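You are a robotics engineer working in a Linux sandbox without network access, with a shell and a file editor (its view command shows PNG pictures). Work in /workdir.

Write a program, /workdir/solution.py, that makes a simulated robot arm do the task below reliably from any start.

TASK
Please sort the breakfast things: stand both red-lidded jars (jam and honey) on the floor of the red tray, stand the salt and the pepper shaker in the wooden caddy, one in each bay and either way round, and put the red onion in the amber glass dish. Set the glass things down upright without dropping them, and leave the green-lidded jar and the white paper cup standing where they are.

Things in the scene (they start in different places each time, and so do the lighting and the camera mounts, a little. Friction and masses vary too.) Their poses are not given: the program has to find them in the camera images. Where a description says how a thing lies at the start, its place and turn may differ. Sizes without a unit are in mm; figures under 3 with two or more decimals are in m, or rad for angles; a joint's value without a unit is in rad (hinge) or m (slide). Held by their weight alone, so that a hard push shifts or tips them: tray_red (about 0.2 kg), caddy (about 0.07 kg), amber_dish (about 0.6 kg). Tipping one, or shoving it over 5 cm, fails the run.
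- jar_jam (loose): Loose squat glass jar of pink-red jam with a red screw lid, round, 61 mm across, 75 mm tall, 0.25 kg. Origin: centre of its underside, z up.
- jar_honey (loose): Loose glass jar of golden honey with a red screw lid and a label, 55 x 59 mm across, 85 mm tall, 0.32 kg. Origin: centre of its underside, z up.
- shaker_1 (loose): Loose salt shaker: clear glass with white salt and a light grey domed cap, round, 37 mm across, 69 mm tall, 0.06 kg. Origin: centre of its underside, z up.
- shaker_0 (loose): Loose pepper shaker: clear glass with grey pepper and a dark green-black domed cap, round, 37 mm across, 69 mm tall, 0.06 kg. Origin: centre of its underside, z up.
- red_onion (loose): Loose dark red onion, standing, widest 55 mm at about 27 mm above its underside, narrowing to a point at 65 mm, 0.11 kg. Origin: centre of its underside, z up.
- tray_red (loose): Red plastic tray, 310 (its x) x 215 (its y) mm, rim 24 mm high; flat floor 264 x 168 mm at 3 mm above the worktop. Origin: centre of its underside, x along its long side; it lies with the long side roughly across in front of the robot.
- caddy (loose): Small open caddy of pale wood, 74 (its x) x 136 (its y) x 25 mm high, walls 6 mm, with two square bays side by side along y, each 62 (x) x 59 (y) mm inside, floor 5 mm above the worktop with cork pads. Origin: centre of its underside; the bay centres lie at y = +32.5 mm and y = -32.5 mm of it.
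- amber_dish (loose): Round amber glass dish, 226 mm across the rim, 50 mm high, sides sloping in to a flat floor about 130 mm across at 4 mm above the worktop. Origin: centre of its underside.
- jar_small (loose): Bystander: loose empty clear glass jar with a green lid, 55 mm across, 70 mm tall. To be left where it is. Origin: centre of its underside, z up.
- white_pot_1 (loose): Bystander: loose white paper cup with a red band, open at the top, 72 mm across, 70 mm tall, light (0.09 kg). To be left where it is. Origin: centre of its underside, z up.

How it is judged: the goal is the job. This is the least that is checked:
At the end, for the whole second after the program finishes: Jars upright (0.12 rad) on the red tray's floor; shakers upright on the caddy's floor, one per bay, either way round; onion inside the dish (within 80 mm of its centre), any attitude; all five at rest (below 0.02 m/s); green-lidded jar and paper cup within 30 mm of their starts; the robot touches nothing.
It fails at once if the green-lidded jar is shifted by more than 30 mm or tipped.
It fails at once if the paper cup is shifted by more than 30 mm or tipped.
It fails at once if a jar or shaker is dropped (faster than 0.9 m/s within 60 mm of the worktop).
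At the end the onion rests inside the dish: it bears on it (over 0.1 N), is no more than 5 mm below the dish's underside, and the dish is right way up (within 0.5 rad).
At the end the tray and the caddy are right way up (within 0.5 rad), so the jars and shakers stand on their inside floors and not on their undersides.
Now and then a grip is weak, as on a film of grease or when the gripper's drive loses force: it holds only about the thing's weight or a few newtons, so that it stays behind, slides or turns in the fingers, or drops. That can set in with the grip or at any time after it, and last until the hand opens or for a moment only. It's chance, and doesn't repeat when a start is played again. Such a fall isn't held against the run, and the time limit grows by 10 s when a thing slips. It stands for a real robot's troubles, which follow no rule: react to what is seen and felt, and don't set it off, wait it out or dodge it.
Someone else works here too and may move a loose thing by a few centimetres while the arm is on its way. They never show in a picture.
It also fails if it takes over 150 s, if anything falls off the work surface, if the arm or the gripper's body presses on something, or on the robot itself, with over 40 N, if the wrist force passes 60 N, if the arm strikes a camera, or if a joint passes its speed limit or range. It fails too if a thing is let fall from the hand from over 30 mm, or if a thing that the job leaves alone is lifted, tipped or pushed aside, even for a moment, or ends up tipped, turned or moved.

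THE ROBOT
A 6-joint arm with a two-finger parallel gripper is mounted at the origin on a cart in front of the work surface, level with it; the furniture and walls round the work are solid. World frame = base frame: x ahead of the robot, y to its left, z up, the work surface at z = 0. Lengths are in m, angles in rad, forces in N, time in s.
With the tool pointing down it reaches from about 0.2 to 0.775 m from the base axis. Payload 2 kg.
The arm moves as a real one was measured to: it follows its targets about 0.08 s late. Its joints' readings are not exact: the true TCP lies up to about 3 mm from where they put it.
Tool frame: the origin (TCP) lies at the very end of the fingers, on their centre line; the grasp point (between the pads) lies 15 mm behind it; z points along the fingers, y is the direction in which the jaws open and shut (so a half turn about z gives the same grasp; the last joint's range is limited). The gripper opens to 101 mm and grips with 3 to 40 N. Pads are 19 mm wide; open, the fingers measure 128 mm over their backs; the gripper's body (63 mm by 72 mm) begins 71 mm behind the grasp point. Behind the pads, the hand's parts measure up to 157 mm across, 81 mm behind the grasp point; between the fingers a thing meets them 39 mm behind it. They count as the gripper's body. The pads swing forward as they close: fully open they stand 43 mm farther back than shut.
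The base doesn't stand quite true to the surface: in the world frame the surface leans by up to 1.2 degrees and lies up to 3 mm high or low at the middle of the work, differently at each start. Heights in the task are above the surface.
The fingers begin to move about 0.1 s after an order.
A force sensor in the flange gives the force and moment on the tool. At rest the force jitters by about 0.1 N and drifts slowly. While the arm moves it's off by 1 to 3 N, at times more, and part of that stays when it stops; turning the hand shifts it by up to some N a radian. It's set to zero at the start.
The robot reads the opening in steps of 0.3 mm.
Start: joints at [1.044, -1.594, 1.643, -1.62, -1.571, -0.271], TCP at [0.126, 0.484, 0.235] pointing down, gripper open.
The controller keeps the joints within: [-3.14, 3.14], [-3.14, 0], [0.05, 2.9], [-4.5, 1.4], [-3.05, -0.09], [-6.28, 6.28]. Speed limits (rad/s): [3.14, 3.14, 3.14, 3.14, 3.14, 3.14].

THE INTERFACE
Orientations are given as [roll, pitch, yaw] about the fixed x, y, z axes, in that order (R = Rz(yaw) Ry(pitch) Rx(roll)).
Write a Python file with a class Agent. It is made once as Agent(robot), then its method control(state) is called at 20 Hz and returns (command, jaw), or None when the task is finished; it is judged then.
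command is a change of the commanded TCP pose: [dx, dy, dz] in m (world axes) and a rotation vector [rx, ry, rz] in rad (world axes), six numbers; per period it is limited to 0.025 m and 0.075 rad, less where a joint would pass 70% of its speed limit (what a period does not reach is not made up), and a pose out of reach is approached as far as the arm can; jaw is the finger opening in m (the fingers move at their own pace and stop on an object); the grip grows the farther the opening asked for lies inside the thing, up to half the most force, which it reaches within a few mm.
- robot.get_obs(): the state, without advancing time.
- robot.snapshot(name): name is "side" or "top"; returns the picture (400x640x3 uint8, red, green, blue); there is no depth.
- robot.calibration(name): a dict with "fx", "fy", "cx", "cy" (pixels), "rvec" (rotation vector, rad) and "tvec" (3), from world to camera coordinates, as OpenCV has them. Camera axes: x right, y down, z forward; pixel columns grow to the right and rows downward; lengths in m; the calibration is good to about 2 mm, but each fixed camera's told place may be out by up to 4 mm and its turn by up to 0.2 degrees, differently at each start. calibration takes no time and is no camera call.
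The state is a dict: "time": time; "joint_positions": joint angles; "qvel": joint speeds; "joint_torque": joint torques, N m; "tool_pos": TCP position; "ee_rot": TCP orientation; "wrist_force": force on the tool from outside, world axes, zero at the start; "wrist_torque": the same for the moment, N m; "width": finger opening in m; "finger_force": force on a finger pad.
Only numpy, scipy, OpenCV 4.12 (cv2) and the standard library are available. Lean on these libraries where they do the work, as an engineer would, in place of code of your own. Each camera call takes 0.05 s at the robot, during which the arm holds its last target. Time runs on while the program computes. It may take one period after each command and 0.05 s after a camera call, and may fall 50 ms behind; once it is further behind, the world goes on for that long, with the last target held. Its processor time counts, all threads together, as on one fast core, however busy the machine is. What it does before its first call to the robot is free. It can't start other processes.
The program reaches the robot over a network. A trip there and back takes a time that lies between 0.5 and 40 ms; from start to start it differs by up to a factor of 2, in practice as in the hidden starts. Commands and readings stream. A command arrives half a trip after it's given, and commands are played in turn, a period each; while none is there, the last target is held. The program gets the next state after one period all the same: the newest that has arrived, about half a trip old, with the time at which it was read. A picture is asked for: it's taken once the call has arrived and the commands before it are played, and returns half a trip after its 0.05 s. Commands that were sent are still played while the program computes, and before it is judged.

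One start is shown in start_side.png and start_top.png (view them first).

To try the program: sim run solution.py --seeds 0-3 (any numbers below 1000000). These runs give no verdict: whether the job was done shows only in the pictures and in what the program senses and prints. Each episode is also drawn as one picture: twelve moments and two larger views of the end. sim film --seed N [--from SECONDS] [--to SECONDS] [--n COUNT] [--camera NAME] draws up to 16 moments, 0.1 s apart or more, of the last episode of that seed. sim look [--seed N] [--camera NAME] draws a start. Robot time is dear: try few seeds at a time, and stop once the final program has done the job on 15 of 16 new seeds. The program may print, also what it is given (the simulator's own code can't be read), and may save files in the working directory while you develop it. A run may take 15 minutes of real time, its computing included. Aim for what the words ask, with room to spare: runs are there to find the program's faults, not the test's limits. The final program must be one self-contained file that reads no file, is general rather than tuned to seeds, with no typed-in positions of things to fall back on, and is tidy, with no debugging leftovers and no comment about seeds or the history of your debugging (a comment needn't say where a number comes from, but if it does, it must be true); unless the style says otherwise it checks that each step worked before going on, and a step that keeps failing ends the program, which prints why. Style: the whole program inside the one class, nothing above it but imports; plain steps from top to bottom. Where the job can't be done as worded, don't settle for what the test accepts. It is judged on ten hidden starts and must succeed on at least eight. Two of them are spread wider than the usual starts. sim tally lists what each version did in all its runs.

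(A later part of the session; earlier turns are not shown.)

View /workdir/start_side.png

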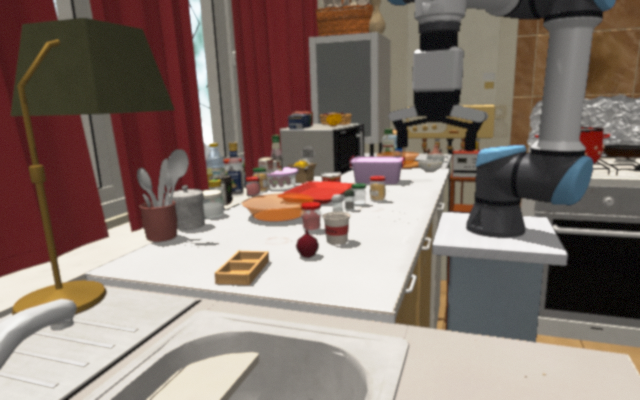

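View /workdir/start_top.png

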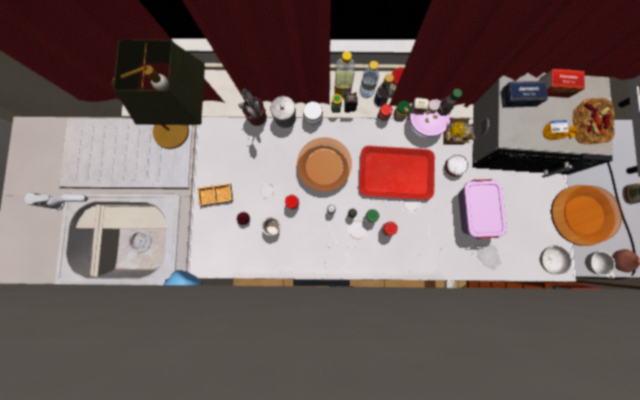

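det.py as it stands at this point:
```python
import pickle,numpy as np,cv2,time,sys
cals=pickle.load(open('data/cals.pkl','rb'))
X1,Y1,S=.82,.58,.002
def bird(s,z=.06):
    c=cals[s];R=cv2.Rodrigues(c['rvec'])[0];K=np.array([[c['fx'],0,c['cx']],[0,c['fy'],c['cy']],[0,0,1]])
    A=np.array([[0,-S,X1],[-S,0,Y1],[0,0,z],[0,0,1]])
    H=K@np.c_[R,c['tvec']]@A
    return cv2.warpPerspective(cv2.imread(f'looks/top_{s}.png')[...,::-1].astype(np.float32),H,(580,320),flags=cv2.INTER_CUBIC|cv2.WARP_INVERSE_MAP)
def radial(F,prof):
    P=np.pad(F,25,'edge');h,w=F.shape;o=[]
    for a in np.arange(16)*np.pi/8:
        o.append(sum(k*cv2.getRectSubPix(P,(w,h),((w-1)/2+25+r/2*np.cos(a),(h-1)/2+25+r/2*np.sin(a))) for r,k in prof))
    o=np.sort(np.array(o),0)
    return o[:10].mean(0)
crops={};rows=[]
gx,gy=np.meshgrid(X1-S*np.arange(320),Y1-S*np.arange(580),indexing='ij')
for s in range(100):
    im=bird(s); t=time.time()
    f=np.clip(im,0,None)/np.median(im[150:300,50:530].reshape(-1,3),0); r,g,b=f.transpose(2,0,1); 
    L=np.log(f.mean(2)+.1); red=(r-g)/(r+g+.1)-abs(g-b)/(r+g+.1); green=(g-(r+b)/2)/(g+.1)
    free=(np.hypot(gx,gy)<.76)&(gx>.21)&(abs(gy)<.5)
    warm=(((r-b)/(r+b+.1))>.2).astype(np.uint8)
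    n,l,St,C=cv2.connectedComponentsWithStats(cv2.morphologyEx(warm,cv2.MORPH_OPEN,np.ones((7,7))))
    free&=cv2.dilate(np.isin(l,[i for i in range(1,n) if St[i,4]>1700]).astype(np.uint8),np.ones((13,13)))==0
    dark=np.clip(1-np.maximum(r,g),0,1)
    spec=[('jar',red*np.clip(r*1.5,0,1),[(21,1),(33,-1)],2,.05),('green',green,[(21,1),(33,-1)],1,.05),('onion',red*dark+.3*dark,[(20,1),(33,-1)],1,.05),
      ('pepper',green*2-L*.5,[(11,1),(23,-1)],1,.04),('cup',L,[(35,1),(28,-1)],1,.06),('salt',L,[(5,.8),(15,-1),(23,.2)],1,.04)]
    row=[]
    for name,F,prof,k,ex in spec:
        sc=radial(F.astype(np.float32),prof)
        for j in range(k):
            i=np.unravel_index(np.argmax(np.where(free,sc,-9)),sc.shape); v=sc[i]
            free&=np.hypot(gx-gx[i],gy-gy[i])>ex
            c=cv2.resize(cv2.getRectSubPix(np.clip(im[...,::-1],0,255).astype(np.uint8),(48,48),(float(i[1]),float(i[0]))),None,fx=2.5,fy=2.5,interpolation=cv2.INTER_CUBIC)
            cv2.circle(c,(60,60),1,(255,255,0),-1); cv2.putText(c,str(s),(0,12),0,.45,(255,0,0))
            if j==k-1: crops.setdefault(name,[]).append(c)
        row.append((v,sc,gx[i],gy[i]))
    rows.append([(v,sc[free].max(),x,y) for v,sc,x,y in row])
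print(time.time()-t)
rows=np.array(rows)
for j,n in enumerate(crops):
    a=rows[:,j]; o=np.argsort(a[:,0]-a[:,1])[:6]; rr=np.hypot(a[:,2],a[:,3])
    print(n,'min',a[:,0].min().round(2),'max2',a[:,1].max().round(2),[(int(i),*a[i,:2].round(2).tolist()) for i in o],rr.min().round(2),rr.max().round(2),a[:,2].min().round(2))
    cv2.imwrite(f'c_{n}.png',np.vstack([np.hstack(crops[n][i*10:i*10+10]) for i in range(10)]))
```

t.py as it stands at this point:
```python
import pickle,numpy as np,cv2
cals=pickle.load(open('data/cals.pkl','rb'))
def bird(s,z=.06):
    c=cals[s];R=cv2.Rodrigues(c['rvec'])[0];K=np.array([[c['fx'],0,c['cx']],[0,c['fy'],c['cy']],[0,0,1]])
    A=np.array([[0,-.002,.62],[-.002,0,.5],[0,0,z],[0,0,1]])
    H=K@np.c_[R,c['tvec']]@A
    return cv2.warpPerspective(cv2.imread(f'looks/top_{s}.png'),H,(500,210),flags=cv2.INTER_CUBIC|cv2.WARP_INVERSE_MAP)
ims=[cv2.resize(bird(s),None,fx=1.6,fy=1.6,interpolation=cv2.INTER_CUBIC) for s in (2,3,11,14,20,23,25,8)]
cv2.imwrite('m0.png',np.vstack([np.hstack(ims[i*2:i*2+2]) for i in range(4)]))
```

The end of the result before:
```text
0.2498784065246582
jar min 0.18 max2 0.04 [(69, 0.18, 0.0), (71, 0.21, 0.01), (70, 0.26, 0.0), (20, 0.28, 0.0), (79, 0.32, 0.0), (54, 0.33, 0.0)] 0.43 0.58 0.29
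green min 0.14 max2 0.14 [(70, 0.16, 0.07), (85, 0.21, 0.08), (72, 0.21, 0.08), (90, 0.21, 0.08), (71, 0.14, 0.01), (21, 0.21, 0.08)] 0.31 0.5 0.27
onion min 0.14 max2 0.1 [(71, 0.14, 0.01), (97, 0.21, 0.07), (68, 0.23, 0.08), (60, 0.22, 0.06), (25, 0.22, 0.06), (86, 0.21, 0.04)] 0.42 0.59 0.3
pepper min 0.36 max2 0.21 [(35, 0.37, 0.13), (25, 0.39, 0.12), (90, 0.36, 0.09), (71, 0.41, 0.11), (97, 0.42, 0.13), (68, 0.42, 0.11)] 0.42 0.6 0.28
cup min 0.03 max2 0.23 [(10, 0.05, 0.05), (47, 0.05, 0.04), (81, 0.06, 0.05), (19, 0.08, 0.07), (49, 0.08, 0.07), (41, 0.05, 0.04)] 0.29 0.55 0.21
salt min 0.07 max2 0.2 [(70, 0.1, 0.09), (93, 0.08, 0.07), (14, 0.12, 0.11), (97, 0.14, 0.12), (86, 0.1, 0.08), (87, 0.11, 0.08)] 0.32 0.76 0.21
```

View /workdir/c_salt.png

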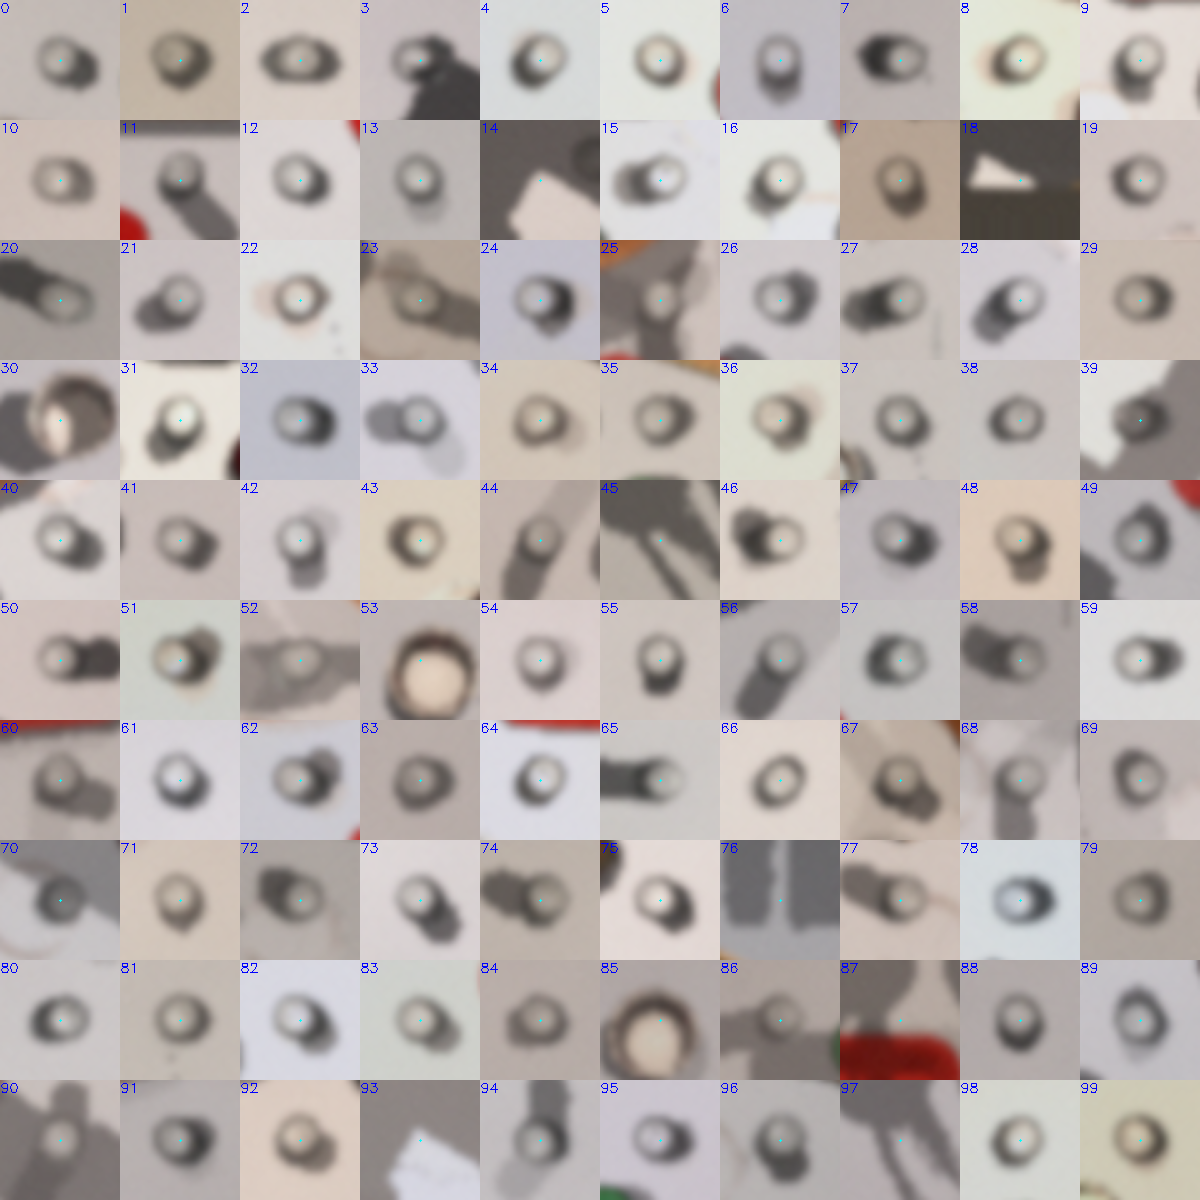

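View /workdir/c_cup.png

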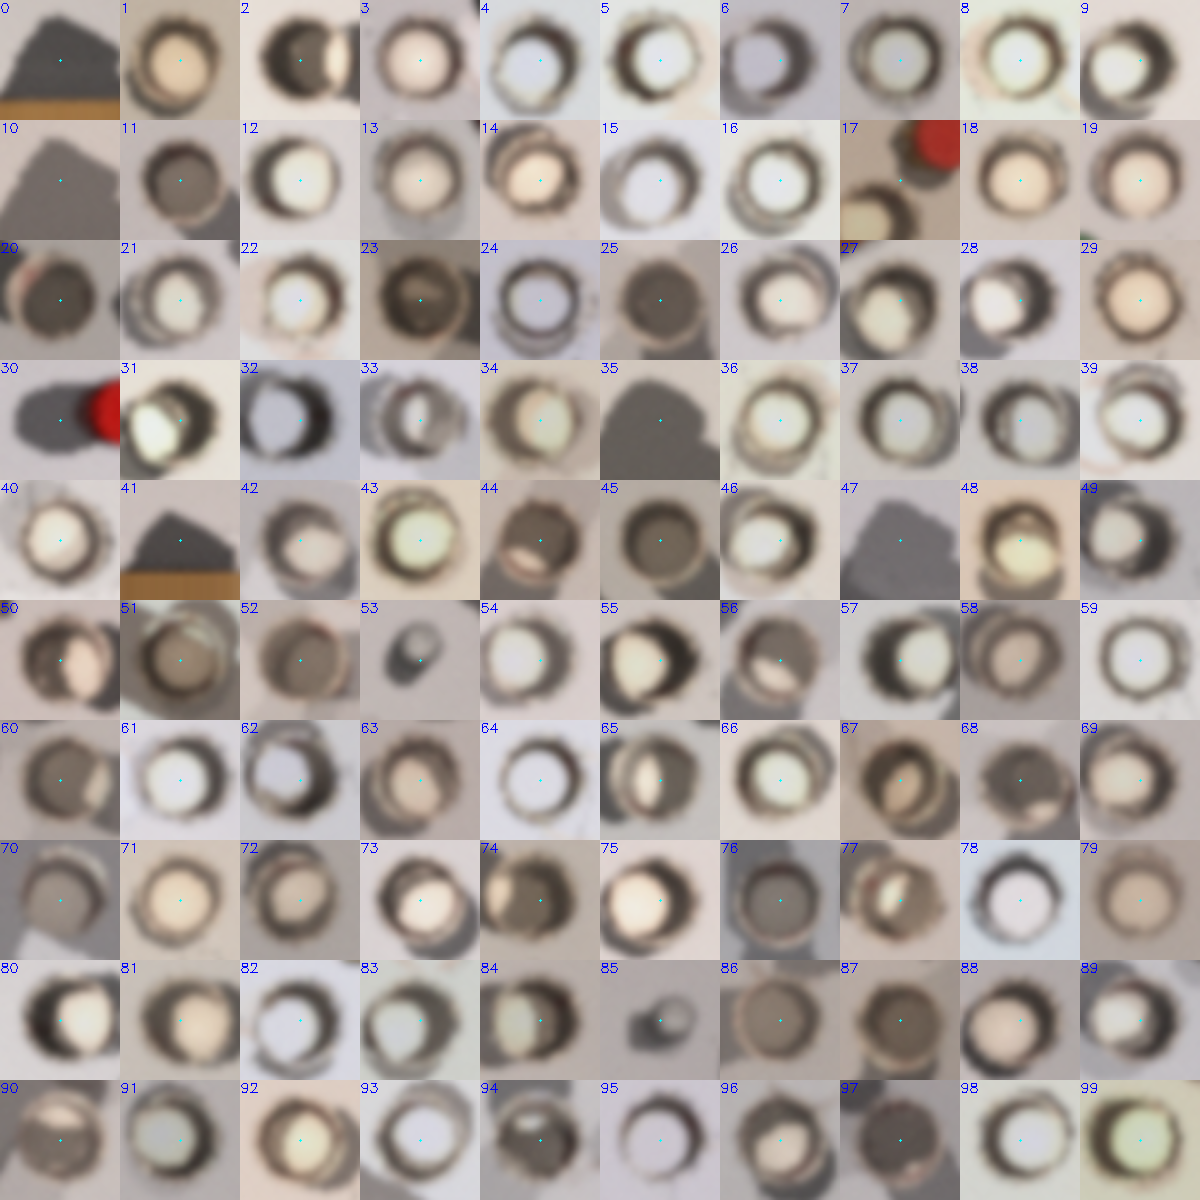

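```bash
cd /workdir; python3 - <<'E'
s=open('det.py').read()
a=s.index('def radial');b=s.index('crops={}')
s=s[:a]+'''def radial(F,prof):
    r0,w,eps,order=prof
    g=cv2.Sobel(F,cv2.CV_32F,1,0,scale=1/8)+1j*cv2.Sobel(F,cv2.CV_32F,0,1,scale=1/8)
    g=(g/np.sqrt(abs(g)**2+eps**2))**order
    v,u=np.mgrid[-24:25,-24:25]; ring=np.exp(-.5*((np.hypot(u,v)*2-r0)/w)**2)
    k=ring/ring.sum()*np.exp(1j*order*np.arctan2(-v,-u))
    return cv2.filter2D(g.real.copy(),-1,k.real)+cv2.filter2D(g.imag.copy(),-1,k.imag)
'''+s[b:]
a=s.index('    spec=');b=s.index('    row=[]')
s=s[:a]+'''    spec=[('jar',red*np.clip(r*1.5,0,1),(27,2,.06,1),2,.05),('green',green,(27,2,.04,1),1,.05),('onion',red*dark+.3*dark,(26,2,.06,1),1,.05),
      ('pepper',green*2-L*.5,(17,2,.1,1),1,.04),('cup',L,(30,4,.025,2),1,.055),('salt',L,(10,2,.025,1),1,.04)]
'''+s[b:]
open('det.py','w').write(s)
E
python3 det.py
```

View /workdir/c_salt.png

```text
0.25760531425476074
jar min 0.53 max2 0.19 [(69, 0.53, 0.08), (71, 0.57, 0.11), (70, 0.65, 0.07), (20, 0.68, 0.08), (95, 0.83, 0.19), (86, 0.74, 0.09)] 0.43 0.58 0.29
green min 0.5 max2 0.44 [(70, 0.57, 0.38), (63, 0.63, 0.38), (87, 0.69, 0.44), (15, 0.64, 0.37), (94, 0.62, 0.35), (71, 0.5, 0.23)] 0.31 0.5 0.27
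onion min 0.41 max2 0.35 [(68, 0.57, 0.29), (41, 0.52, 0.23), (97, 0.55, 0.25), (20, 0.64, 0.32), (71, 0.41, 0.09), (96, 0.62, 0.3)] 0.42 0.59 0.3
pepper min 0.59 max2 0.48 [(25, 0.63, 0.36), (70, 0.63, 0.35), (20, 0.77, 0.48), (90, 0.61, 0.29), (68, 0.65, 0.3), (35, 0.59, 0.24)] 0.42 0.59 0.28
cup min 0.46 max2 0.58 [(97, 0.56, 0.48), (68, 0.58, 0.48), (90, 0.46, 0.34), (60, 0.6, 0.47), (30, 0.63, 0.51), (2, 0.69, 0.55)] 0.29 0.54 0.26
salt min 0.51 max2 0.82 [(18, 0.82, 0.82), (14, 0.56, 0.54), (93, 0.53, 0.51), (97, 0.75, 0.71), (76, 0.59, 0.55), (70, 0.62, 0.57)] 0.34 0.76 0.22
```

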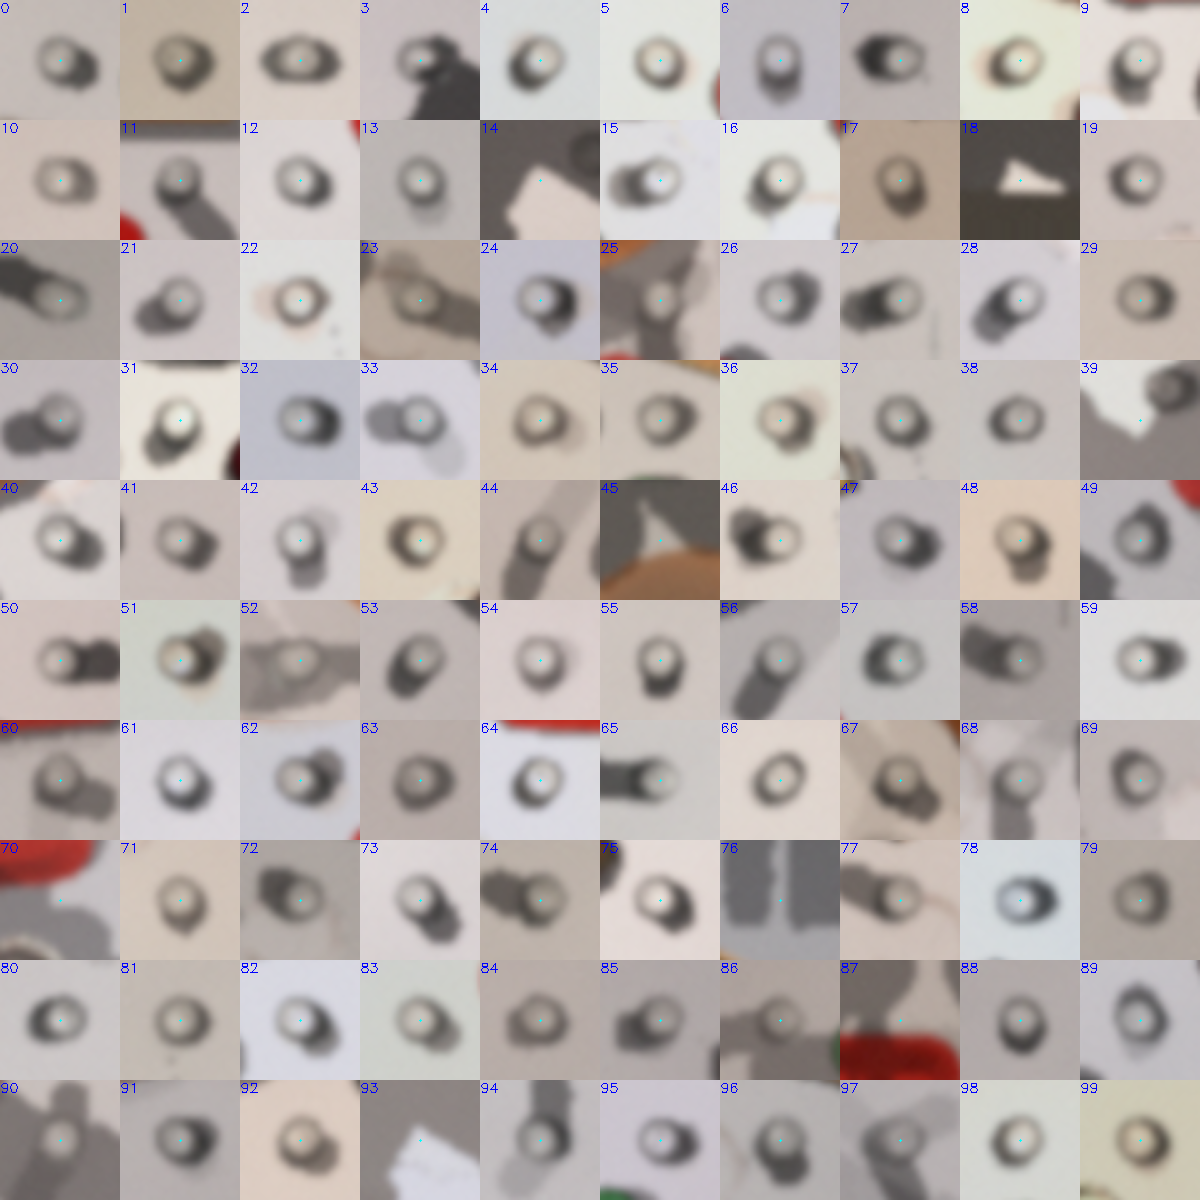

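```bash
cd /workdir; python3 - <<'E'
s=open('det.py').read()
s=s.replace("        sc=radial(F.astype(np.float32),prof)\n","""        sc=radial(F.astype(np.float32),prof)
        if name=='salt': sc=eval(sys.argv[1])
        if name=='cup': sc=eval(sys.argv[2])
""").replace("L=np.log(f.mean(2)+.1);","L=np.log(f.mean(2)+.1).astype(np.float32);").replace("    print(n,'min'","    if j>3: print(n,'min'").replace("[:6]","[:12]")
open('det.py','w').write(s)
E
python3 det.py "radial(L,(9,2,.015,1))+radial(L,(15,5,.015,2))" "radial(L,(30,4,.025,2))+radial(L,(30,4,.025,4))" &
python3 det.py "radial(L,(9,2,.015,1))+radial(L,(15,5,.015,2))-.5*radial(L,(20,1.5,.015,1))" "radial(L,(30,4,.025,2))-.3*radial(L,(32,2,.025,1))" > o2 &
python3 det.py "radial(L,(9,2,.015,1))+radial(L,(15,5,.01,2))+radial(L,(15,5,.01,4))-.5*radial(L,(20,1.5,.015,1))" "radial(L,(31,3,.025,2))+radial(L,(31,3,.025,4))-.3*radial(L,(32,2,.025,1))" > o3; wait; cat o2 o3
```

```text
0.34998035430908203
cup min 0.77 max2 0.97 [(97, 0.93, 0.8), (74, 0.99, 0.85), (68, 1.0, 0.81), (60, 1.07, 0.87), (51, 0.78, 0.54), (30, 1.12, 0.82), (76, 1.08, 0.78), (2, 1.26, 0.94), (77, 0.93, 0.6), (11, 1.31, 0.97), (90, 0.77, 0.43), (86, 1.07, 0.73)] 0.29 0.54 0.26
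salt min 0.82 max2 1.27 [(93, 0.82, 0.8), (87, 0.97, 0.9), (39, 0.99, 0.88), (18, 1.44, 1.27), (76, 0.98, 0.72), (65, 0.89, 0.6), (97, 1.29, 0.99), (45, 1.27, 0.95), (11, 1.11, 0.78), (70, 1.25, 0.86), (86, 1.09, 0.68), (32, 1.48, 1.0)] 0.42 0.76 0.3
0.4677300453186035
cup min 0.63 max2 0.83 [(30, 0.82, 0.75), (2, 0.85, 0.78), (97, 0.77, 0.69), (60, 0.8, 0.67), (68, 0.81, 0.67), (74, 0.8, 0.63), (11, 1.01, 0.83), (51, 0.66, 0.48), (90, 0.63, 0.46), (0, 0.77, 0.59), (35, 0.71, 0.5), (44, 0.84, 0.63)] 0.29 0.54 0.26
salt min 1.2 max2 0.92 [(45, 1.31, 0.9), (87, 1.36, 0.78), (76, 1.34, 0.75), (65, 1.2, 0.61), (25, 1.43, 0.81), (97, 1.55, 0.92), (11, 1.56, 0.88), (93, 1.26, 0.58), (52, 1.55, 0.77), (86, 1.44, 0.64), (90, 1.57, 0.75), (18, 1.75, 0.92)] 0.42 0.59 0.3
0.343703031539917
cup min 0.97 max2 1.35 [(74, 1.27, 1.16), (68, 1.26, 1.11), (97, 1.26, 1.11), (60, 1.39, 1.18), (51, 0.97, 0.74), (30, 1.4, 1.12), (11, 1.7, 1.35), (76, 1.47, 1.1), (79, 1.11, 0.74), (2, 1.58, 1.2), (86, 1.45, 1.05), (35, 1.2, 0.78)] 0.29 0.54 0.26
salt min 1.34 max2 1.25 [(45, 1.43, 1.09), (76, 1.53, 1.05), (87, 1.53, 0.92), (65, 1.34, 0.71), (11, 1.72, 1.01), (93, 1.36, 0.64), (86, 1.62, 0.82), (25, 1.78, 0.96), (30, 1.84, 0.96), (97, 1.85, 0.97), (21, 2.13, 1.25), (74, 1.96, 1.05)] 0.42 0.59 0.3
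```

```bash
cd /workdir; S="radial(L,(9,2,.015,1))+radial(L,(15,5,.015,2))-.5*radial(L,(20,1.5,.015,1))"
W="np.clip(cv2.blur(((r-b)/(r+b)).astype('f').clip(0,.1),(25,25)),0,.07)"
python3 det.py "$S" "radial(L,(30,4,.025,2))+4*$W" >o1 &
python3 det.py "$S" "radial(L,(30,4,.025,2))+radial(L,(30,4,.025,4))+.5*radial(L,(22,4,.015,2))" > o2 &
python3 det.py "$S" "radial(L,(30,5,.02,2))+radial(L,(30,5,.02,4))+5*$W" > o3; wait; grep cup o1 o2 o3
```

```text
o1:cup min 0.69 max2 0.62 [(95, 0.69, 0.62), (5, 0.79, 0.6), (51, 0.79, 0.55), (15, 0.73, 0.49), (97, 0.76, 0.49), (8, 0.85, 0.56), (22, 0.83, 0.54), (68, 0.84, 0.51), (30, 0.89, 0.57), (39, 0.75, 0.41), (62, 0.79, 0.45), (99, 0.8, 0.46)] 0.29 0.54 0.26
o2:cup min 0.83 max2 1.14 [(97, 1.05, 0.91), (30, 1.23, 0.98), (94, 1.13, 0.87), (90, 0.83, 0.56), (2, 1.41, 1.14), (74, 1.15, 0.88), (77, 1.14, 0.86), (68, 1.23, 0.93), (60, 1.27, 0.95), (44, 1.2, 0.87), (51, 1.02, 0.61), (33, 1.22, 0.79)] 0.29 0.54 0.26
o3:cup min 1.07 max2 1.04 [(95, 1.1, 0.82), (97, 1.14, 0.81), (51, 1.16, 0.8), (74, 1.34, 0.93), (68, 1.31, 0.88), (60, 1.4, 0.93), (15, 1.14, 0.67), (62, 1.18, 0.68), (22, 1.26, 0.74), (39, 1.15, 0.62), (5, 1.27, 0.74), (2, 1.58, 1.04)] 0.29 0.54 0.26
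```

```bash
cd /workdir; cat > solution.py <<'E'
import cv2
import numpy as np
from scipy.spatial.transform import Rotation


class Agent:
    """Sorts the breakfast things. The steps are generators that yield one arm command per period."""

    PERIOD = 0.05
    ORDER = ("first jar", "second jar", "onion", "pepper", "salt")
    # seen: height of the outline seen from above; score: least score that counts as found;
    # tips: height of the fingertips in the grasp; opening: of the jaws on the way down.
    JAR = dict(radius=0.030, height=0.085, seen=0.076, score=0.4, home="tray",
               tips=0.047, grip=0.055, opening=0.086, slow=(0.089, 0.072))
    SHAKER = dict(radius=0.0185, height=0.069, seen=0.061, home="caddy",
                  tips=0.029, grip=0.036, opening=0.072, slow=(0.072, 0.062))
    THINGS = {
        "first jar": JAR,
        "second jar": JAR,
        "green jar": dict(radius=0.028, height=0.070, seen=0.066, score=0.45),
        "onion": dict(radius=0.028, height=0.065, seen=0.028, score=0.35, home="dish",
                      tips=0.012, grip=0.054, opening=0.086, slow=(0.058, 0.048)),
        "pepper": dict(SHAKER, score=0.5),
        "cup": dict(radius=0.036, height=0.070, seen=0.062, score=0.85),
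        "salt": dict(SHAKER, score=1.0),
    }
    HOLDERS = {
        "tray": dict(size=(0.310, 0.215), height=0.024, seen=0.022, floor=0.003),
        "caddy": dict(size=(0.136, 0.074), height=0.025, seen=0.013, floor=0.005),
        "dish": dict(size=(0.226, 0.226), height=0.050, seen=0.048, floor=0.004),
    }
    # How far the fingertips stand behind the TCP at each opening, measured by touching the worktop.
    PAD_SWING = ((0.0, 0.037, 0.060, 0.080, 0.100), (0.0, 0.0044, 0.0112, 0.0211, 0.0414))
    CAP_HEIGHT = 0.376      # the blue wrist cap, on the tool axis above the TCP
    TRAVEL_HEIGHT = 0.125
    REACH = 0.76
    # The top picture is redrawn as a map of a level plane: far left corner, cell size, rows and columns.
    MAP_CORNER, MAP_CELL, MAP_SHAPE = np.array([0.84, 0.60, 0.06]), 0.002, (330, 600)

    def __init__(self, robot):
        self.robot = robot
        rows, columns = np.indices(self.MAP_SHAPE)
        self.cells = self.MAP_CORNER[:2] - self.MAP_CELL * np.dstack([rows, columns])
        camera = robot.calibration("top")
        turn = cv2.Rodrigues(np.asarray(camera["rvec"], float))[0]
        lens = np.array([[camera["fx"], 0, camera["cx"]], [0, camera["fy"], camera["cy"]], [0, 0, 1]])
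        self.projection = lens @ np.column_stack([turn, camera["tvec"]])
        self.eye = -turn.T @ np.asarray(camera["tvec"])
        self.state = robot.get_obs()
        self.home = np.array(self.state["tool_pos"])
        self.target = np.append(self.home, self.state["ee_rot"][2])     # commanded x, y, z, yaw
        self.jaw = self.state["width"]
        self.plane = np.zeros(3)        # worktop height = plane . (x, y, 1)
        self.places = {}                # name -> x, y
        self.turns = {}                 # holder -> direction of its long side
        self.held = None                # name of the thing in the hand
        self.held_width = 0.0
        self.steps = self.job()

    def control(self, state):
        self.state = state
        try:
            return next(self.steps), self.jaw
        except StopIteration:
            return None
        except RuntimeError as reason:
            print(f"Stopped: {reason}")
            return None

    # ---------------------------------------------------------------- the job

    def job(self):
        self.survey()
        yield from self.measure_worktop()
        for name in self.ORDER:
            yield from self.put_away(name)
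        yield from self.travel(self.home[:2])
        self.look()
        print("Done.")

    def survey(self):
        """Find everything, with the arm at its start, clear of the worktop."""
        self.look()
        for name in self.HOLDERS:
            if name not in self.places:
                raise RuntimeError(f"the {name} is not to be seen")
        for name in self.THINGS:
            if not self.find(name):
                raise RuntimeError(f"the {name} is not to be seen")

    def measure_worktop(self):
        """Touch three bare spots for the worktop's plane; line the camera up with the arm on the way."""
        spots = [self.bare_spot(wish) for wish in ((0.30, 0.28), (0.52, 0.0), (0.30, -0.28))]
        self.jaw = 0.0
        touched, cap_errors = [], []
        for spot in spots:
            yield from self.travel(spot)
            cap_errors.append(self.cap_error())
            yield from self.move_to_height(0.014, 0.25)
            height = yield from self.lower_until_contact(-0.02, 0.008)
            if height is None:
                raise RuntimeError("the worktop was not felt")
            touched.append(height)
        self.plane = np.linalg.solve(np.column_stack([spots, np.ones(3)]), touched)
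        error = np.median(cap_errors, axis=0)
        if np.linalg.norm(error) > 0.015:
            raise RuntimeError("the top camera does not agree with the arm")
        self.projection[:, 3] += self.projection[:, :2] @ error
        self.eye[:2] -= error

    def put_away(self, name):
        for _ in range(4):
            trouble = yield from self.pick(name)
            if not trouble:
                trouble = yield from self.place(name)
            self.held = None
            if not trouble:
                trouble = yield from self.check(name)
            if not trouble:
                return
            print(f"{name}: {trouble}")
        raise RuntimeError(f"the {name} could not be put away: {trouble}")

    def pick(self, name):
        """Look at the thing from close by, then take it from above. Returns what went wrong, if anything."""
        thing = self.THINGS[name]
        self.jaw = thing["opening"]
        yield from self.travel(self.viewpoint(name), self.free_yaw(name, self.places[name]))
        if name not in self.look():
            yield from self.travel(self.home[:2])
            if name not in self.look() and not self.find(name):
                return "it is not to be seen"
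        spot = self.places[name]
        yield from self.travel(spot, self.free_yaw(name, spot))
        open_level = self.worktop(spot) - self.swing(thing["opening"])
        grasp_height = self.worktop(spot) + thing["tips"] - self.swing(thing["grip"])
        yield from self.move_to_height(open_level + thing["slow"][0], 0.2)
        blocked = yield from self.lower_until_contact(open_level + thing["slow"][1], 0.014)
        if blocked is None:
            blocked = yield from self.lower_until_contact(grasp_height, 0.05, 4.0)
        if blocked is not None:
            return "a finger met something on the way down"
        self.jaw = thing["grip"] - 0.015
        yield from self.wait_for_fingers()
        if self.state["finger_force"] < 0.2 or abs(self.state["width"] - thing["grip"]) > 0.009:
            yield from self.release(name)
            return "the fingers did not close on it"
        self.held, self.held_width = name, self.state["width"]
        return None

    def place(self, name):
        """Carry the held thing to its holder and stand it down. Returns what went wrong, if anything."""
        thing = self.THINGS[name]
        holder = self.HOLDERS[thing["home"]]
        origin = self.target[:2].copy()
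        arrived = yield from self.carry(name, self.slot(name), thing["home"])
        if not arrived:
            yield from self.set_down(name, 0.0)
            return "it slipped"
        early = yield from self.set_down(name, holder["floor"])
        return None

    def check(self, name):
        yield from self.travel(self.viewpoint(name))
        self.look()
        return None

    def carry(self, name, goal, holder):
        """Take the held thing to above the goal, as low as is safe. Returns False if it slips."""
        path = self.plan_carry(name, goal)
        if not (yield from self.move_to_height(path[0, 2], 0.15)):
            return False
        outline = self.outline(holder)
        in_view = [i for i, pose in enumerate(path) if not self.hidden(outline, pose[:3]).any()]
        if in_view:
            if not (yield from self.follow(path[:in_view[-1] + 1], 0.25)):
                return False
            self.look()
            path = self.plan_carry(name, self.slot(name))
            if path[0, 2] > self.target[2] + 0.003 and not (yield from self.move_to_height(path[0, 2], 0.15)):
                return False
        return (yield from self.follow(path, 0.25))

    def set_down(self, name, floor):
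        """Lower the held thing until it stands, and let go."""
        thing = self.THINGS[name]
        expected = self.worktop(self.target[:2]) + floor + thing["tips"] - self.swing(thing["grip"])
        contact = yield from self.lower_until_contact(expected + 0.004, 0.022)
        if contact is None:
            contact = yield from self.lower_until_contact(expected - 0.006, 0.007)
        self.places[name] = self.target[:2].copy()
        yield from self.release(name)
        return None if contact is None else contact - expected

    def release(self, name):
        self.held = None
        self.jaw = self.THINGS[name]["grip"] + 0.024
        yield from self.wait_for_fingers()

    # ---------------------------------------------------------------- choosing places and ways

    def worktop(self, spot):
        return self.plane @ np.append(spot, 1.0)

    def swing(self, opening):
        return np.interp(opening, *self.PAD_SWING)

    def axes(self, angle):
        """Rows: the level unit vector at this angle, and the one to its left."""
        return np.array([[np.cos(angle), np.sin(angle)], [-np.sin(angle), np.cos(angle)]])

    def gap(self, name, points):
        """Distance from the points to the outline of a thing or holder, negative inside."""
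        offsets = points - self.places[name]
        if name in self.THINGS:
            return np.linalg.norm(offsets, axis=-1) - self.THINGS[name]["radius"]
        half = np.array(self.HOLDERS[name]["size"]) / 2
        if name == "dish":
            return np.linalg.norm(offsets, axis=-1) - half[0]
        beyond = np.abs(offsets @ self.axes(self.turns[name]).T) - half
        return np.linalg.norm(beyond.clip(0), axis=-1) + beyond.max(axis=-1).clip(None, 0)

    def height(self, name):
        return (self.THINGS.get(name) or self.HOLDERS[name])["height"]

    def outline(self, name):
        """Points of the map that must be in view for a thing or holder to be located."""
        cells = self.cells[::5, ::5].reshape(-1, 2)
        seen = (self.THINGS.get(name) or self.HOLDERS[name])["seen"]
        spots = self.from_map(cells, seen)
        return cells[self.gap(name, spots) < 0.015]

    def bare_spot(self, wish):
        cells = self.cells[::5, ::5].reshape(-1, 2)
        cells = cells[(cells[:, 0] > 0.25) & (np.linalg.norm(cells, axis=1) > 0.3)]
        cells = cells[np.min([self.gap(name, cells) for name in self.places], axis=0) > 0.06]
        return cells[np.argmin(np.linalg.norm(cells - wish, axis=1))]

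    def viewpoint(self, name):
        """The nearest place to a thing from which the arm does not hide it."""
        spots = np.array([reach * self.axes(angle)[0] for reach in np.arange(0.28, 0.63, 0.02)
                          for angle in np.arange(-1.0, 1.35, 0.06)])
        points = self.outline(name)
        points = np.vstack([points + step for step in 0.02 * np.vstack([np.eye(2), -np.eye(2)])])
        for spot in spots[np.argsort(np.linalg.norm(spots - self.places[name], axis=1))]:
            if not self.hidden(points, np.append(spot, self.TRAVEL_HEIGHT)).any():
                return spot
        return self.home[:2]

    def free_yaw(self, name, spot):
        """The turn of the hand that keeps the open fingers clear of the neighbours, turning little."""
        thing = self.THINGS[name]
        yaws = np.arange(-1.2, 2.8, 0.1)
        jaw_axes = np.column_stack([-np.sin(yaws), np.cos(yaws)])
        fingers = spot + np.multiply.outer([-1, 1], jaw_axes) * (thing["opening"] / 2 + 0.01)
        room = np.full(len(yaws), 0.045)
        for other in self.places:
            tall = self.height(other) > thing["tips"] - 0.003
            if other != name and tall and self.gap(other, spot) > 0:
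                room = np.minimum(room, self.gap(other, fingers).min(axis=0))
        return yaws[np.argmax(room - 0.004 * np.abs(yaws - self.target[3]))]

    def slot(self, name):
        """Where in its holder a thing is to stand."""
        holder = self.THINGS[name]["home"]
        spread = {"tray": 0.05, "caddy": 0.0325, "dish": 0.0}[holder]
        slots = self.places[holder] + np.outer([-spread, spread], self.axes(self.turns[holder])[0])
        slots = slots[np.argsort(-np.linalg.norm(slots - self.places[name], axis=1))]
        room = np.min([self.gap(other, slots) for other in self.THINGS if other != name], axis=0)
        slot = slots[np.argmax(room.clip(None, 0.04))]
        return slot * min(1.0, (self.REACH if holder != "caddy" else 0.775) / np.linalg.norm(slot))

    def plan_carry(self, name, goal):
        """Poses from here to the goal. A bend round tall things is preferred to lifting over them."""
        thing = self.THINGS[name]
        start = self.target[:2]
        bends = self.cells[::20, ::20].reshape(-1, 2)
        bends = bends[(bends[:, 0] > 0.26) & (np.abs(bends[:, 1]) < 0.45)]
        bends = np.vstack([(start + goal) / 2, bends])[:, None]
        share = np.linspace(0, 1, 41)[:, None]
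        curves = (1 - share) ** 2 * start + 2 * share * (1 - share) * bends + share ** 2 * goal
        yaws = self.target[3] + share[:, 0] * (self.free_yaw(name, goal) - self.target[3])
        fingers = np.column_stack([-np.sin(yaws), np.cos(yaws)]) * (thing["grip"] / 2 + 0.005)
        below = np.zeros(len(curves))
        for other in self.places:
            if other != name:
                room = np.min([self.gap(other, curves) - thing["radius"],
                               self.gap(other, curves + fingers) - 0.012,
                               self.gap(other, curves - fingers) - 0.012], axis=(0, 2))
                below = np.maximum(below, (room < 0.02) * self.height(other))
        lengths = np.linalg.norm(np.diff(curves, axis=1), axis=2).sum(axis=1)
        reach = np.linalg.norm(curves[:, 1:-1], axis=2)
        best = np.argmin(lengths + 6 * below + 10 * ((reach.min(axis=1) < 0.28) | (reach.max(axis=1) > 0.775)))
        lift = below[best] + 0.026 + thing["tips"] - self.swing(thing["grip"])
        heights = curves[best] @ self.plane[:2] + self.plane[2] + lift
        return np.column_stack([curves[best], heights, yaws])

    # ---------------------------------------------------------------- moving

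    def step_to(self, pose):
        change = pose - self.target
        self.target = np.array(pose)
        return np.array([*change[:3], 0.0, 0.0, change[3]])

    def wait(self, periods):
        for _ in range(periods):
            yield np.zeros(6)

    def wait_for_fingers(self):
        yield from self.wait(5)
        for _ in range(25):
            before = self.state["width"]
            yield from self.wait(2)
            if abs(self.state["width"] - before) < 0.0004:
                return

    def slipping(self):
        return self.held is not None and (self.state["width"] < self.held_width - 0.004
                                          or self.state["finger_force"] < 0.2)

    def follow(self, poses, speed):
        """Run smoothly through the poses and settle. Stops and returns False if the held thing slips."""
        poses = np.vstack([self.target, poses])
        legs = np.diff(poses, axis=0)
        turning = np.abs(legs[:, 3]) / 1.3
        times = np.append(0.0, np.cumsum(np.maximum(np.linalg.norm(legs[:, :3], axis=1) / speed, turning)))
        ramp = np.hanning(9)
        periods = int(times[-1] / self.PERIOD) + 1
        pace = np.convolve(np.ones(periods), ramp[1:-1])
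        for moment in np.cumsum(pace) / pace.sum() * times[-1]:
            yield self.step_to([np.interp(moment, times, column) for column in poses.T])
            if self.slipping():
                return False
        yield from self.wait(2)
        return not self.slipping()

    def move_to_height(self, height, speed):
        pose = self.target.copy()
        pose[2] = height
        return (yield from self.follow(pose, speed))

    def travel(self, spot, yaw=None):
        """Rise above everything with the empty hand, and swing round the base to above a spot."""
        if self.target[2] < self.TRAVEL_HEIGHT - 0.002:
            yield from self.move_to_height(self.TRAVEL_HEIGHT, 0.25)
        ends = [(np.hypot(*end[:2]), np.arctan2(end[1], end[0])) for end in (self.target, spot)]
        reach, angle = np.linspace(*ends, 20).T
        heights = np.linspace(self.target[2], self.TRAVEL_HEIGHT, 20)
        yaws = np.linspace(self.target[3], self.target[3] if yaw is None else yaw, 20)
        yield from self.follow(np.column_stack([reach * np.cos(angle), reach * np.sin(angle), heights, yaws]), 0.42)
        yield from self.wait(2)
        if np.linalg.norm(self.state["tool_pos"] - self.target[:3]) > 0.004:
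            raise RuntimeError("the arm did not get to where it was sent")

    def lower_until_contact(self, lowest, speed, limit=2.5):
        """Go straight down. Returns the TCP's height at a contact, after easing off, or None without one."""
        forces = [self.state["wrist_force"][2]]
        pauses = 2
        while pauses:
            pose = self.target.copy()
            pose[2] = max(min(lowest, pose[2]), pose[2] - speed * self.PERIOD)
            pauses -= pose[2] == self.target[2]
            yield self.step_to(pose)
            forces.append(self.state["wrist_force"][2])
            if forces[-1] - np.median(forces[-12:-1]) > limit:
                contact = self.state["tool_pos"][2]
                pose[2] = contact + 0.0003
                yield self.step_to(pose)
                yield from self.wait(3)
                return contact
        return None

    # ---------------------------------------------------------------- seeing

    def to_map(self, points):
        """Where points in space appear on the map."""
        scale = (self.eye[2] - self.MAP_CORNER[2]) / (self.eye[2] - points[..., 2:])
        return self.eye[:2] + (points[..., :2] - self.eye[:2]) * scale

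    def from_map(self, points, height):
        """The x, y of what appears at these points of the map and lies at this height above the worktop."""
        level = points @ self.plane[:2] + self.plane[2] + height
        scale = (self.eye[2] - level) / (self.eye[2] - self.MAP_CORNER[2])
        return self.eye[:2] + (points - self.eye[:2]) * np.expand_dims(scale, -1)

    def hidden(self, points, tool):
        """Which points of the map the arm covers with its tool pointing down at this position."""
        ahead, left = self.axes(np.arctan2(tool[1], tool[0]) - np.arcsin(0.133 / np.hypot(*tool[:2])))
        wrist = tool[:2] - 0.1 * ahead
        joints = self.to_map(np.array([
            [*tool[:2], tool[2] + 0.06], [*tool[:2], tool[2] + 0.34], [*wrist, tool[2] + 0.34],
            [*(wrist + 0.025 * left), tool[2] + 0.34], [*(wrist - 0.14 * left), tool[2] + 0.34],
            [*(wrist - 0.13 * left - 0.3 * ahead), 0.58]]))
        starts, links = joints[:-1], np.diff(joints, axis=0)
        offsets = points[..., None, :] - starts
        along = ((offsets * links).sum(axis=-1) / ((links ** 2).sum(axis=-1) + 1e-9)).clip(0, 1)
        return np.linalg.norm(offsets - along[..., None] * links, axis=-1).min(axis=-1) < 0.066

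    def cap_error(self):
        """How far, in x and y, the top camera sees the wrist cap from where the joints put it."""
        picture = self.robot.snapshot("top").astype(int)
        blue = (picture[..., 2] - picture[..., 0] > 45).astype(np.uint8)
        _, _, stats, centres = cv2.connectedComponentsWithStats(blue)
        centres = centres[stats[:, cv2.CC_STAT_AREA] > 200]
        cap = self.state["tool_pos"] + [0, 0, self.CAP_HEIGHT]
        to_pixels = self.projection @ np.array([[1, 0, 0], [0, 1, 0], [0, 0, cap[2]], [0, 0, 1]])
        errors = cv2.perspectiveTransform(centres[None], np.linalg.inv(to_pixels))[0] - cap[:2]
        return errors[np.argmin(np.linalg.norm(errors, axis=1))]

    def look(self):
        """Take a picture and locate anew what is in view. Returns the names of what was found."""
        x, y, z = self.MAP_CORNER
        to_world = np.array([[0, -self.MAP_CELL, x], [-self.MAP_CELL, 0, y], [0, 0, z], [0, 0, 1]])
        picture = self.robot.snapshot("top").astype(np.float32)
        colours = cv2.warpPerspective(picture, self.projection @ to_world, self.MAP_SHAPE[::-1],
                                      flags=cv2.INTER_CUBIC | cv2.WARP_INVERSE_MAP).clip(0)
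        if not self.places:
            self.white = np.median(colours[160:310, 60:540], axis=(0, 1))
        self.map = colours / self.white
        found = [name for name in self.HOLDERS if self.in_view(name) and self.find_holder(name)]
        known = [name for name in self.THINGS if name in self.places and name != self.held]
        return found + [name for name in known if self.in_view(name) and self.find(name, 0.06)]

    def in_view(self, name):
        return name not in self.places or not self.hidden(self.outline(name), self.target[:3]).any()

    def find_holder(self, name):
        """Locate a holder as the patch of its colour that has its size."""
        red, green, blue = cv2.split(self.map)
        strong = (red - blue) / (red + blue + 0.1) > 0.17
        orange = green - blue > 0.17 * (red - blue)
        mask = (strong & (~orange if name == "tray" else orange)).astype(np.uint8)
        mask = cv2.morphologyEx(mask, cv2.MORPH_OPEN, np.ones((3, 3)))
        holder = self.HOLDERS[name]
        scale = self.MAP_CELL * (self.eye[2] - holder["seen"]) / (self.eye[2] - self.MAP_CORNER[2])
        for contour in cv2.findContours(mask, cv2.RETR_EXTERNAL, cv2.CHAIN_APPROX_SIMPLE)[0]:
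            (column, row), sides, degrees = cv2.minAreaRect(contour)
            if np.abs(np.sort(sides)[::-1] * scale - holder["size"]).max() < 0.016:
                centre = self.MAP_CORNER[:2] - self.MAP_CELL * np.array([row, column])
                self.places[name] = self.from_map(centre, holder["seen"])
                self.turns[name] = np.pi / 2 * (sides[0] > sides[1]) - np.radians(degrees)
                return True
        return False

    def find(self, name, within=None):
        """Locate a round thing by its score: near its last place, or anywhere on the worktop in reach."""
        thing = self.THINGS[name]
        window = np.s_[:, :]
        if within:
            seen_at = self.to_map(np.append(self.places[name], thing["seen"]))
            row, column = ((self.MAP_CORNER[:2] - seen_at) / self.MAP_CELL).astype(int)
            window = np.s_[max(row - 55, 0):row + 55, max(column - 55, 0):column + 55]
        spots = self.from_map(self.cells[window], thing["seen"])
        allowed = (np.linalg.norm(spots, axis=2) < 0.78) & (spots[..., 0] > 0.2) & (np.abs(spots[..., 1]) < 0.52)
        if within:
            allowed &= np.linalg.norm(spots - self.places[name], axis=2) < within
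        for other in self.places:
            if other != name and (other in self.THINGS or not within):
                allowed &= self.gap(other, spots) > 0.8 * thing["radius"]
        scores = self.scores(name, self.map[window]) * allowed
        best = np.unravel_index(np.argmax(scores), scores.shape)
        if scores[best] < thing["score"]:
            return False
        weights = (scores - 0.9 * scores[best]).clip(0) * (np.linalg.norm(spots - spots[best], axis=2) < 0.01)
        self.places[name] = np.tensordot(weights, spots) / weights.sum()
        return True

    def scores(self, name, colours):
        """How much each cell of the map looks like the centre of this thing, standing."""
        red, green, blue = cv2.split(colours)
        light = np.log(colours.mean(axis=2) + 0.1)
        redness = (red - green - np.abs(green - blue)) / (red + green + 0.1)
        greenness = (green - (red + blue) / 2) / (green + 0.1)
        if name == "green jar":
            return self.roundness(greenness, 0.027, 0.002, 0.04)
        if name == "pepper":
            return self.roundness(2 * greenness - light / 2, 0.017, 0.002, 0.1)
        if name == "salt":      # a bright dome with a darker edge
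            return (self.roundness(light, 0.009, 0.002, 0.015) + self.roundness(light, 0.015, 0.005, 0.015, 2)
                    - self.roundness(light, 0.020, 0.0015, 0.015) / 2)
        if name == "cup":       # rings of either sign round a cream inside
            cream = cv2.blur(((red - blue) / (red + blue + 0.01)).clip(0, 0.1), (25, 25)).clip(0, 0.07)
            return 5 * cream + sum(self.roundness(light, 0.030, 0.005, 0.02, order) for order in (2, 4))
        purple = cv2.blur(blue - green, (13, 13)) > 0.06 * cv2.blur(red - green, (13, 13))
        if name == "onion":
            dark = (1 - np.maximum(red, green)).clip(0, 1)
            return self.roundness((redness + 0.3) * dark, 0.026, 0.002, 0.06) * purple
        return self.roundness(redness, 0.027, 0.002, 0.06) * ~purple

    def roundness(self, values, radius, spread, faint, order=1):
        """How well the gradients on a ring round each cell point at it, from -1 to 1.

        Gradients weaker than faint count less. With an even order, outward ones count as inward.
        """
        slope = (cv2.Sobel(values, cv2.CV_32F, 1, 0) + 1j * cv2.Sobel(values, cv2.CV_32F, 0, 1)) / 8
        slope = (slope / np.hypot(np.abs(slope), faint)) ** order
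        down, right = np.mgrid[-24:25, -24:25] * self.MAP_CELL
        ring = np.exp(-((np.hypot(down, right) - radius) / spread) ** 2 / 2)
        ring = ring / ring.sum() * np.exp(1j * order * np.arctan2(-down, -right))
        return cv2.filter2D(slope.real.copy(), -1, ring.real) + cv2.filter2D(slope.imag.copy(), -1, ring.imag)
E
cat > off.py <<'E'
import pickle,numpy as np,cv2,time
from solution import Agent
cals=pickle.load(open('data/cals.pkl','rb'))
class R:
    def __init__(s,k): s.k=k
    def calibration(s,n): return cals[s.k]
    def get_obs(s): return dict(tool_pos=np.array([.126,.484,.235]),ee_rot=[3.14,0,1.315],width=.1)
    def snapshot(s,n): return cv2.imread(f'looks/top_{s.k}.png')[...,::-1]
if __name__=='__main__':
  hue=[];ims=[]
  for k in range(100):
    a=Agent(R(k)); t=time.time()
    try: a.survey()
    except RuntimeError as e: print(k,e)
    t=time.time()-t
    im=(a.map[...,::-1]*a.white[::-1]).clip(0,255).astype(np.uint8).copy(); h=[]
    for n,p in a.places.items():
        sp=a.THINGS.get(n) or a.HOLDERS[n]
        r,c=((a.MAP_CORNER[:2]-a.to_map(np.append(p,sp['seen'])))/.002).astype(int)
        cv2.putText(im,n[:2] if n[0]=='s' or n[0]=='c' else n[0],(c-8,r+6),0,.8,(255,0,0),2)
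        if n in a.HOLDERS:
            m=(a.gap(n,a.from_map(a.cells,sp['seen']))<0).astype(np.uint8); cv2.drawContours(im,cv2.findContours(m,0,1)[0],-1,(0,255,0),1)
        if n in('first jar','second jar','onion'):
            q=a.map[r-6:r+7,c-6:c+7].mean((0,1)); h.append((q[2]-q[1])/(q[0]-q[1]))
    if len(h)==3: hue.append(h)
    ims.append(cv2.resize(im,None,fx=.65,fy=.65,interpolation=cv2.INTER_AREA))
  hue=np.array(hue);print(t,hue.min(0),hue.max(0))
  for j in range(4): cv2.imwrite(f'm{j}.png',np.vstack([np.hstack(ims[j*25+i*5:j*25+i*5+5]) for i in range(5)]))
E
python3 off.py
```

```text
6 the onion is not to be seen
10 the onion is not to be seen
13 the onion is not to be seen
15 the onion is not to be seen
17 the onion is not to be seen
21 the onion is not to be seen
24 the onion is not to be seen
25 the onion is not to be seen
34 the onion is not to be seen
35 the onion is not to be seen
36 the onion is not to be seen
38 the onion is not to be seen
40 the onion is not to be seen
41 the onion is not to be seen
42 the onion is not to be seen
49 the onion is not to be seen
54 the onion is not to be seen
58 the onion is not to be seen
60 the onion is not to be seen
63 the onion is not to be seen
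68 the onion is not to be seen
69 the onion is not to be seen
71 the onion is not to be seen
72 the onion is not to be seen
79 the onion is not to be seen
81 the onion is not to be seen
83 the onion is not to be seen
84 the onion is not to be seen
86 the onion is not to be seen
90 the onion is not to be seen
92 the onion is not to be seen
93 the onion is not to be seen
97 the onion is not to be seen
98 the onion is not to be seen
1.267765998840332 [-0.05231138 -0.05629377  0.06032657] [-0.01725417 -0.0202565   0.10908759]
```

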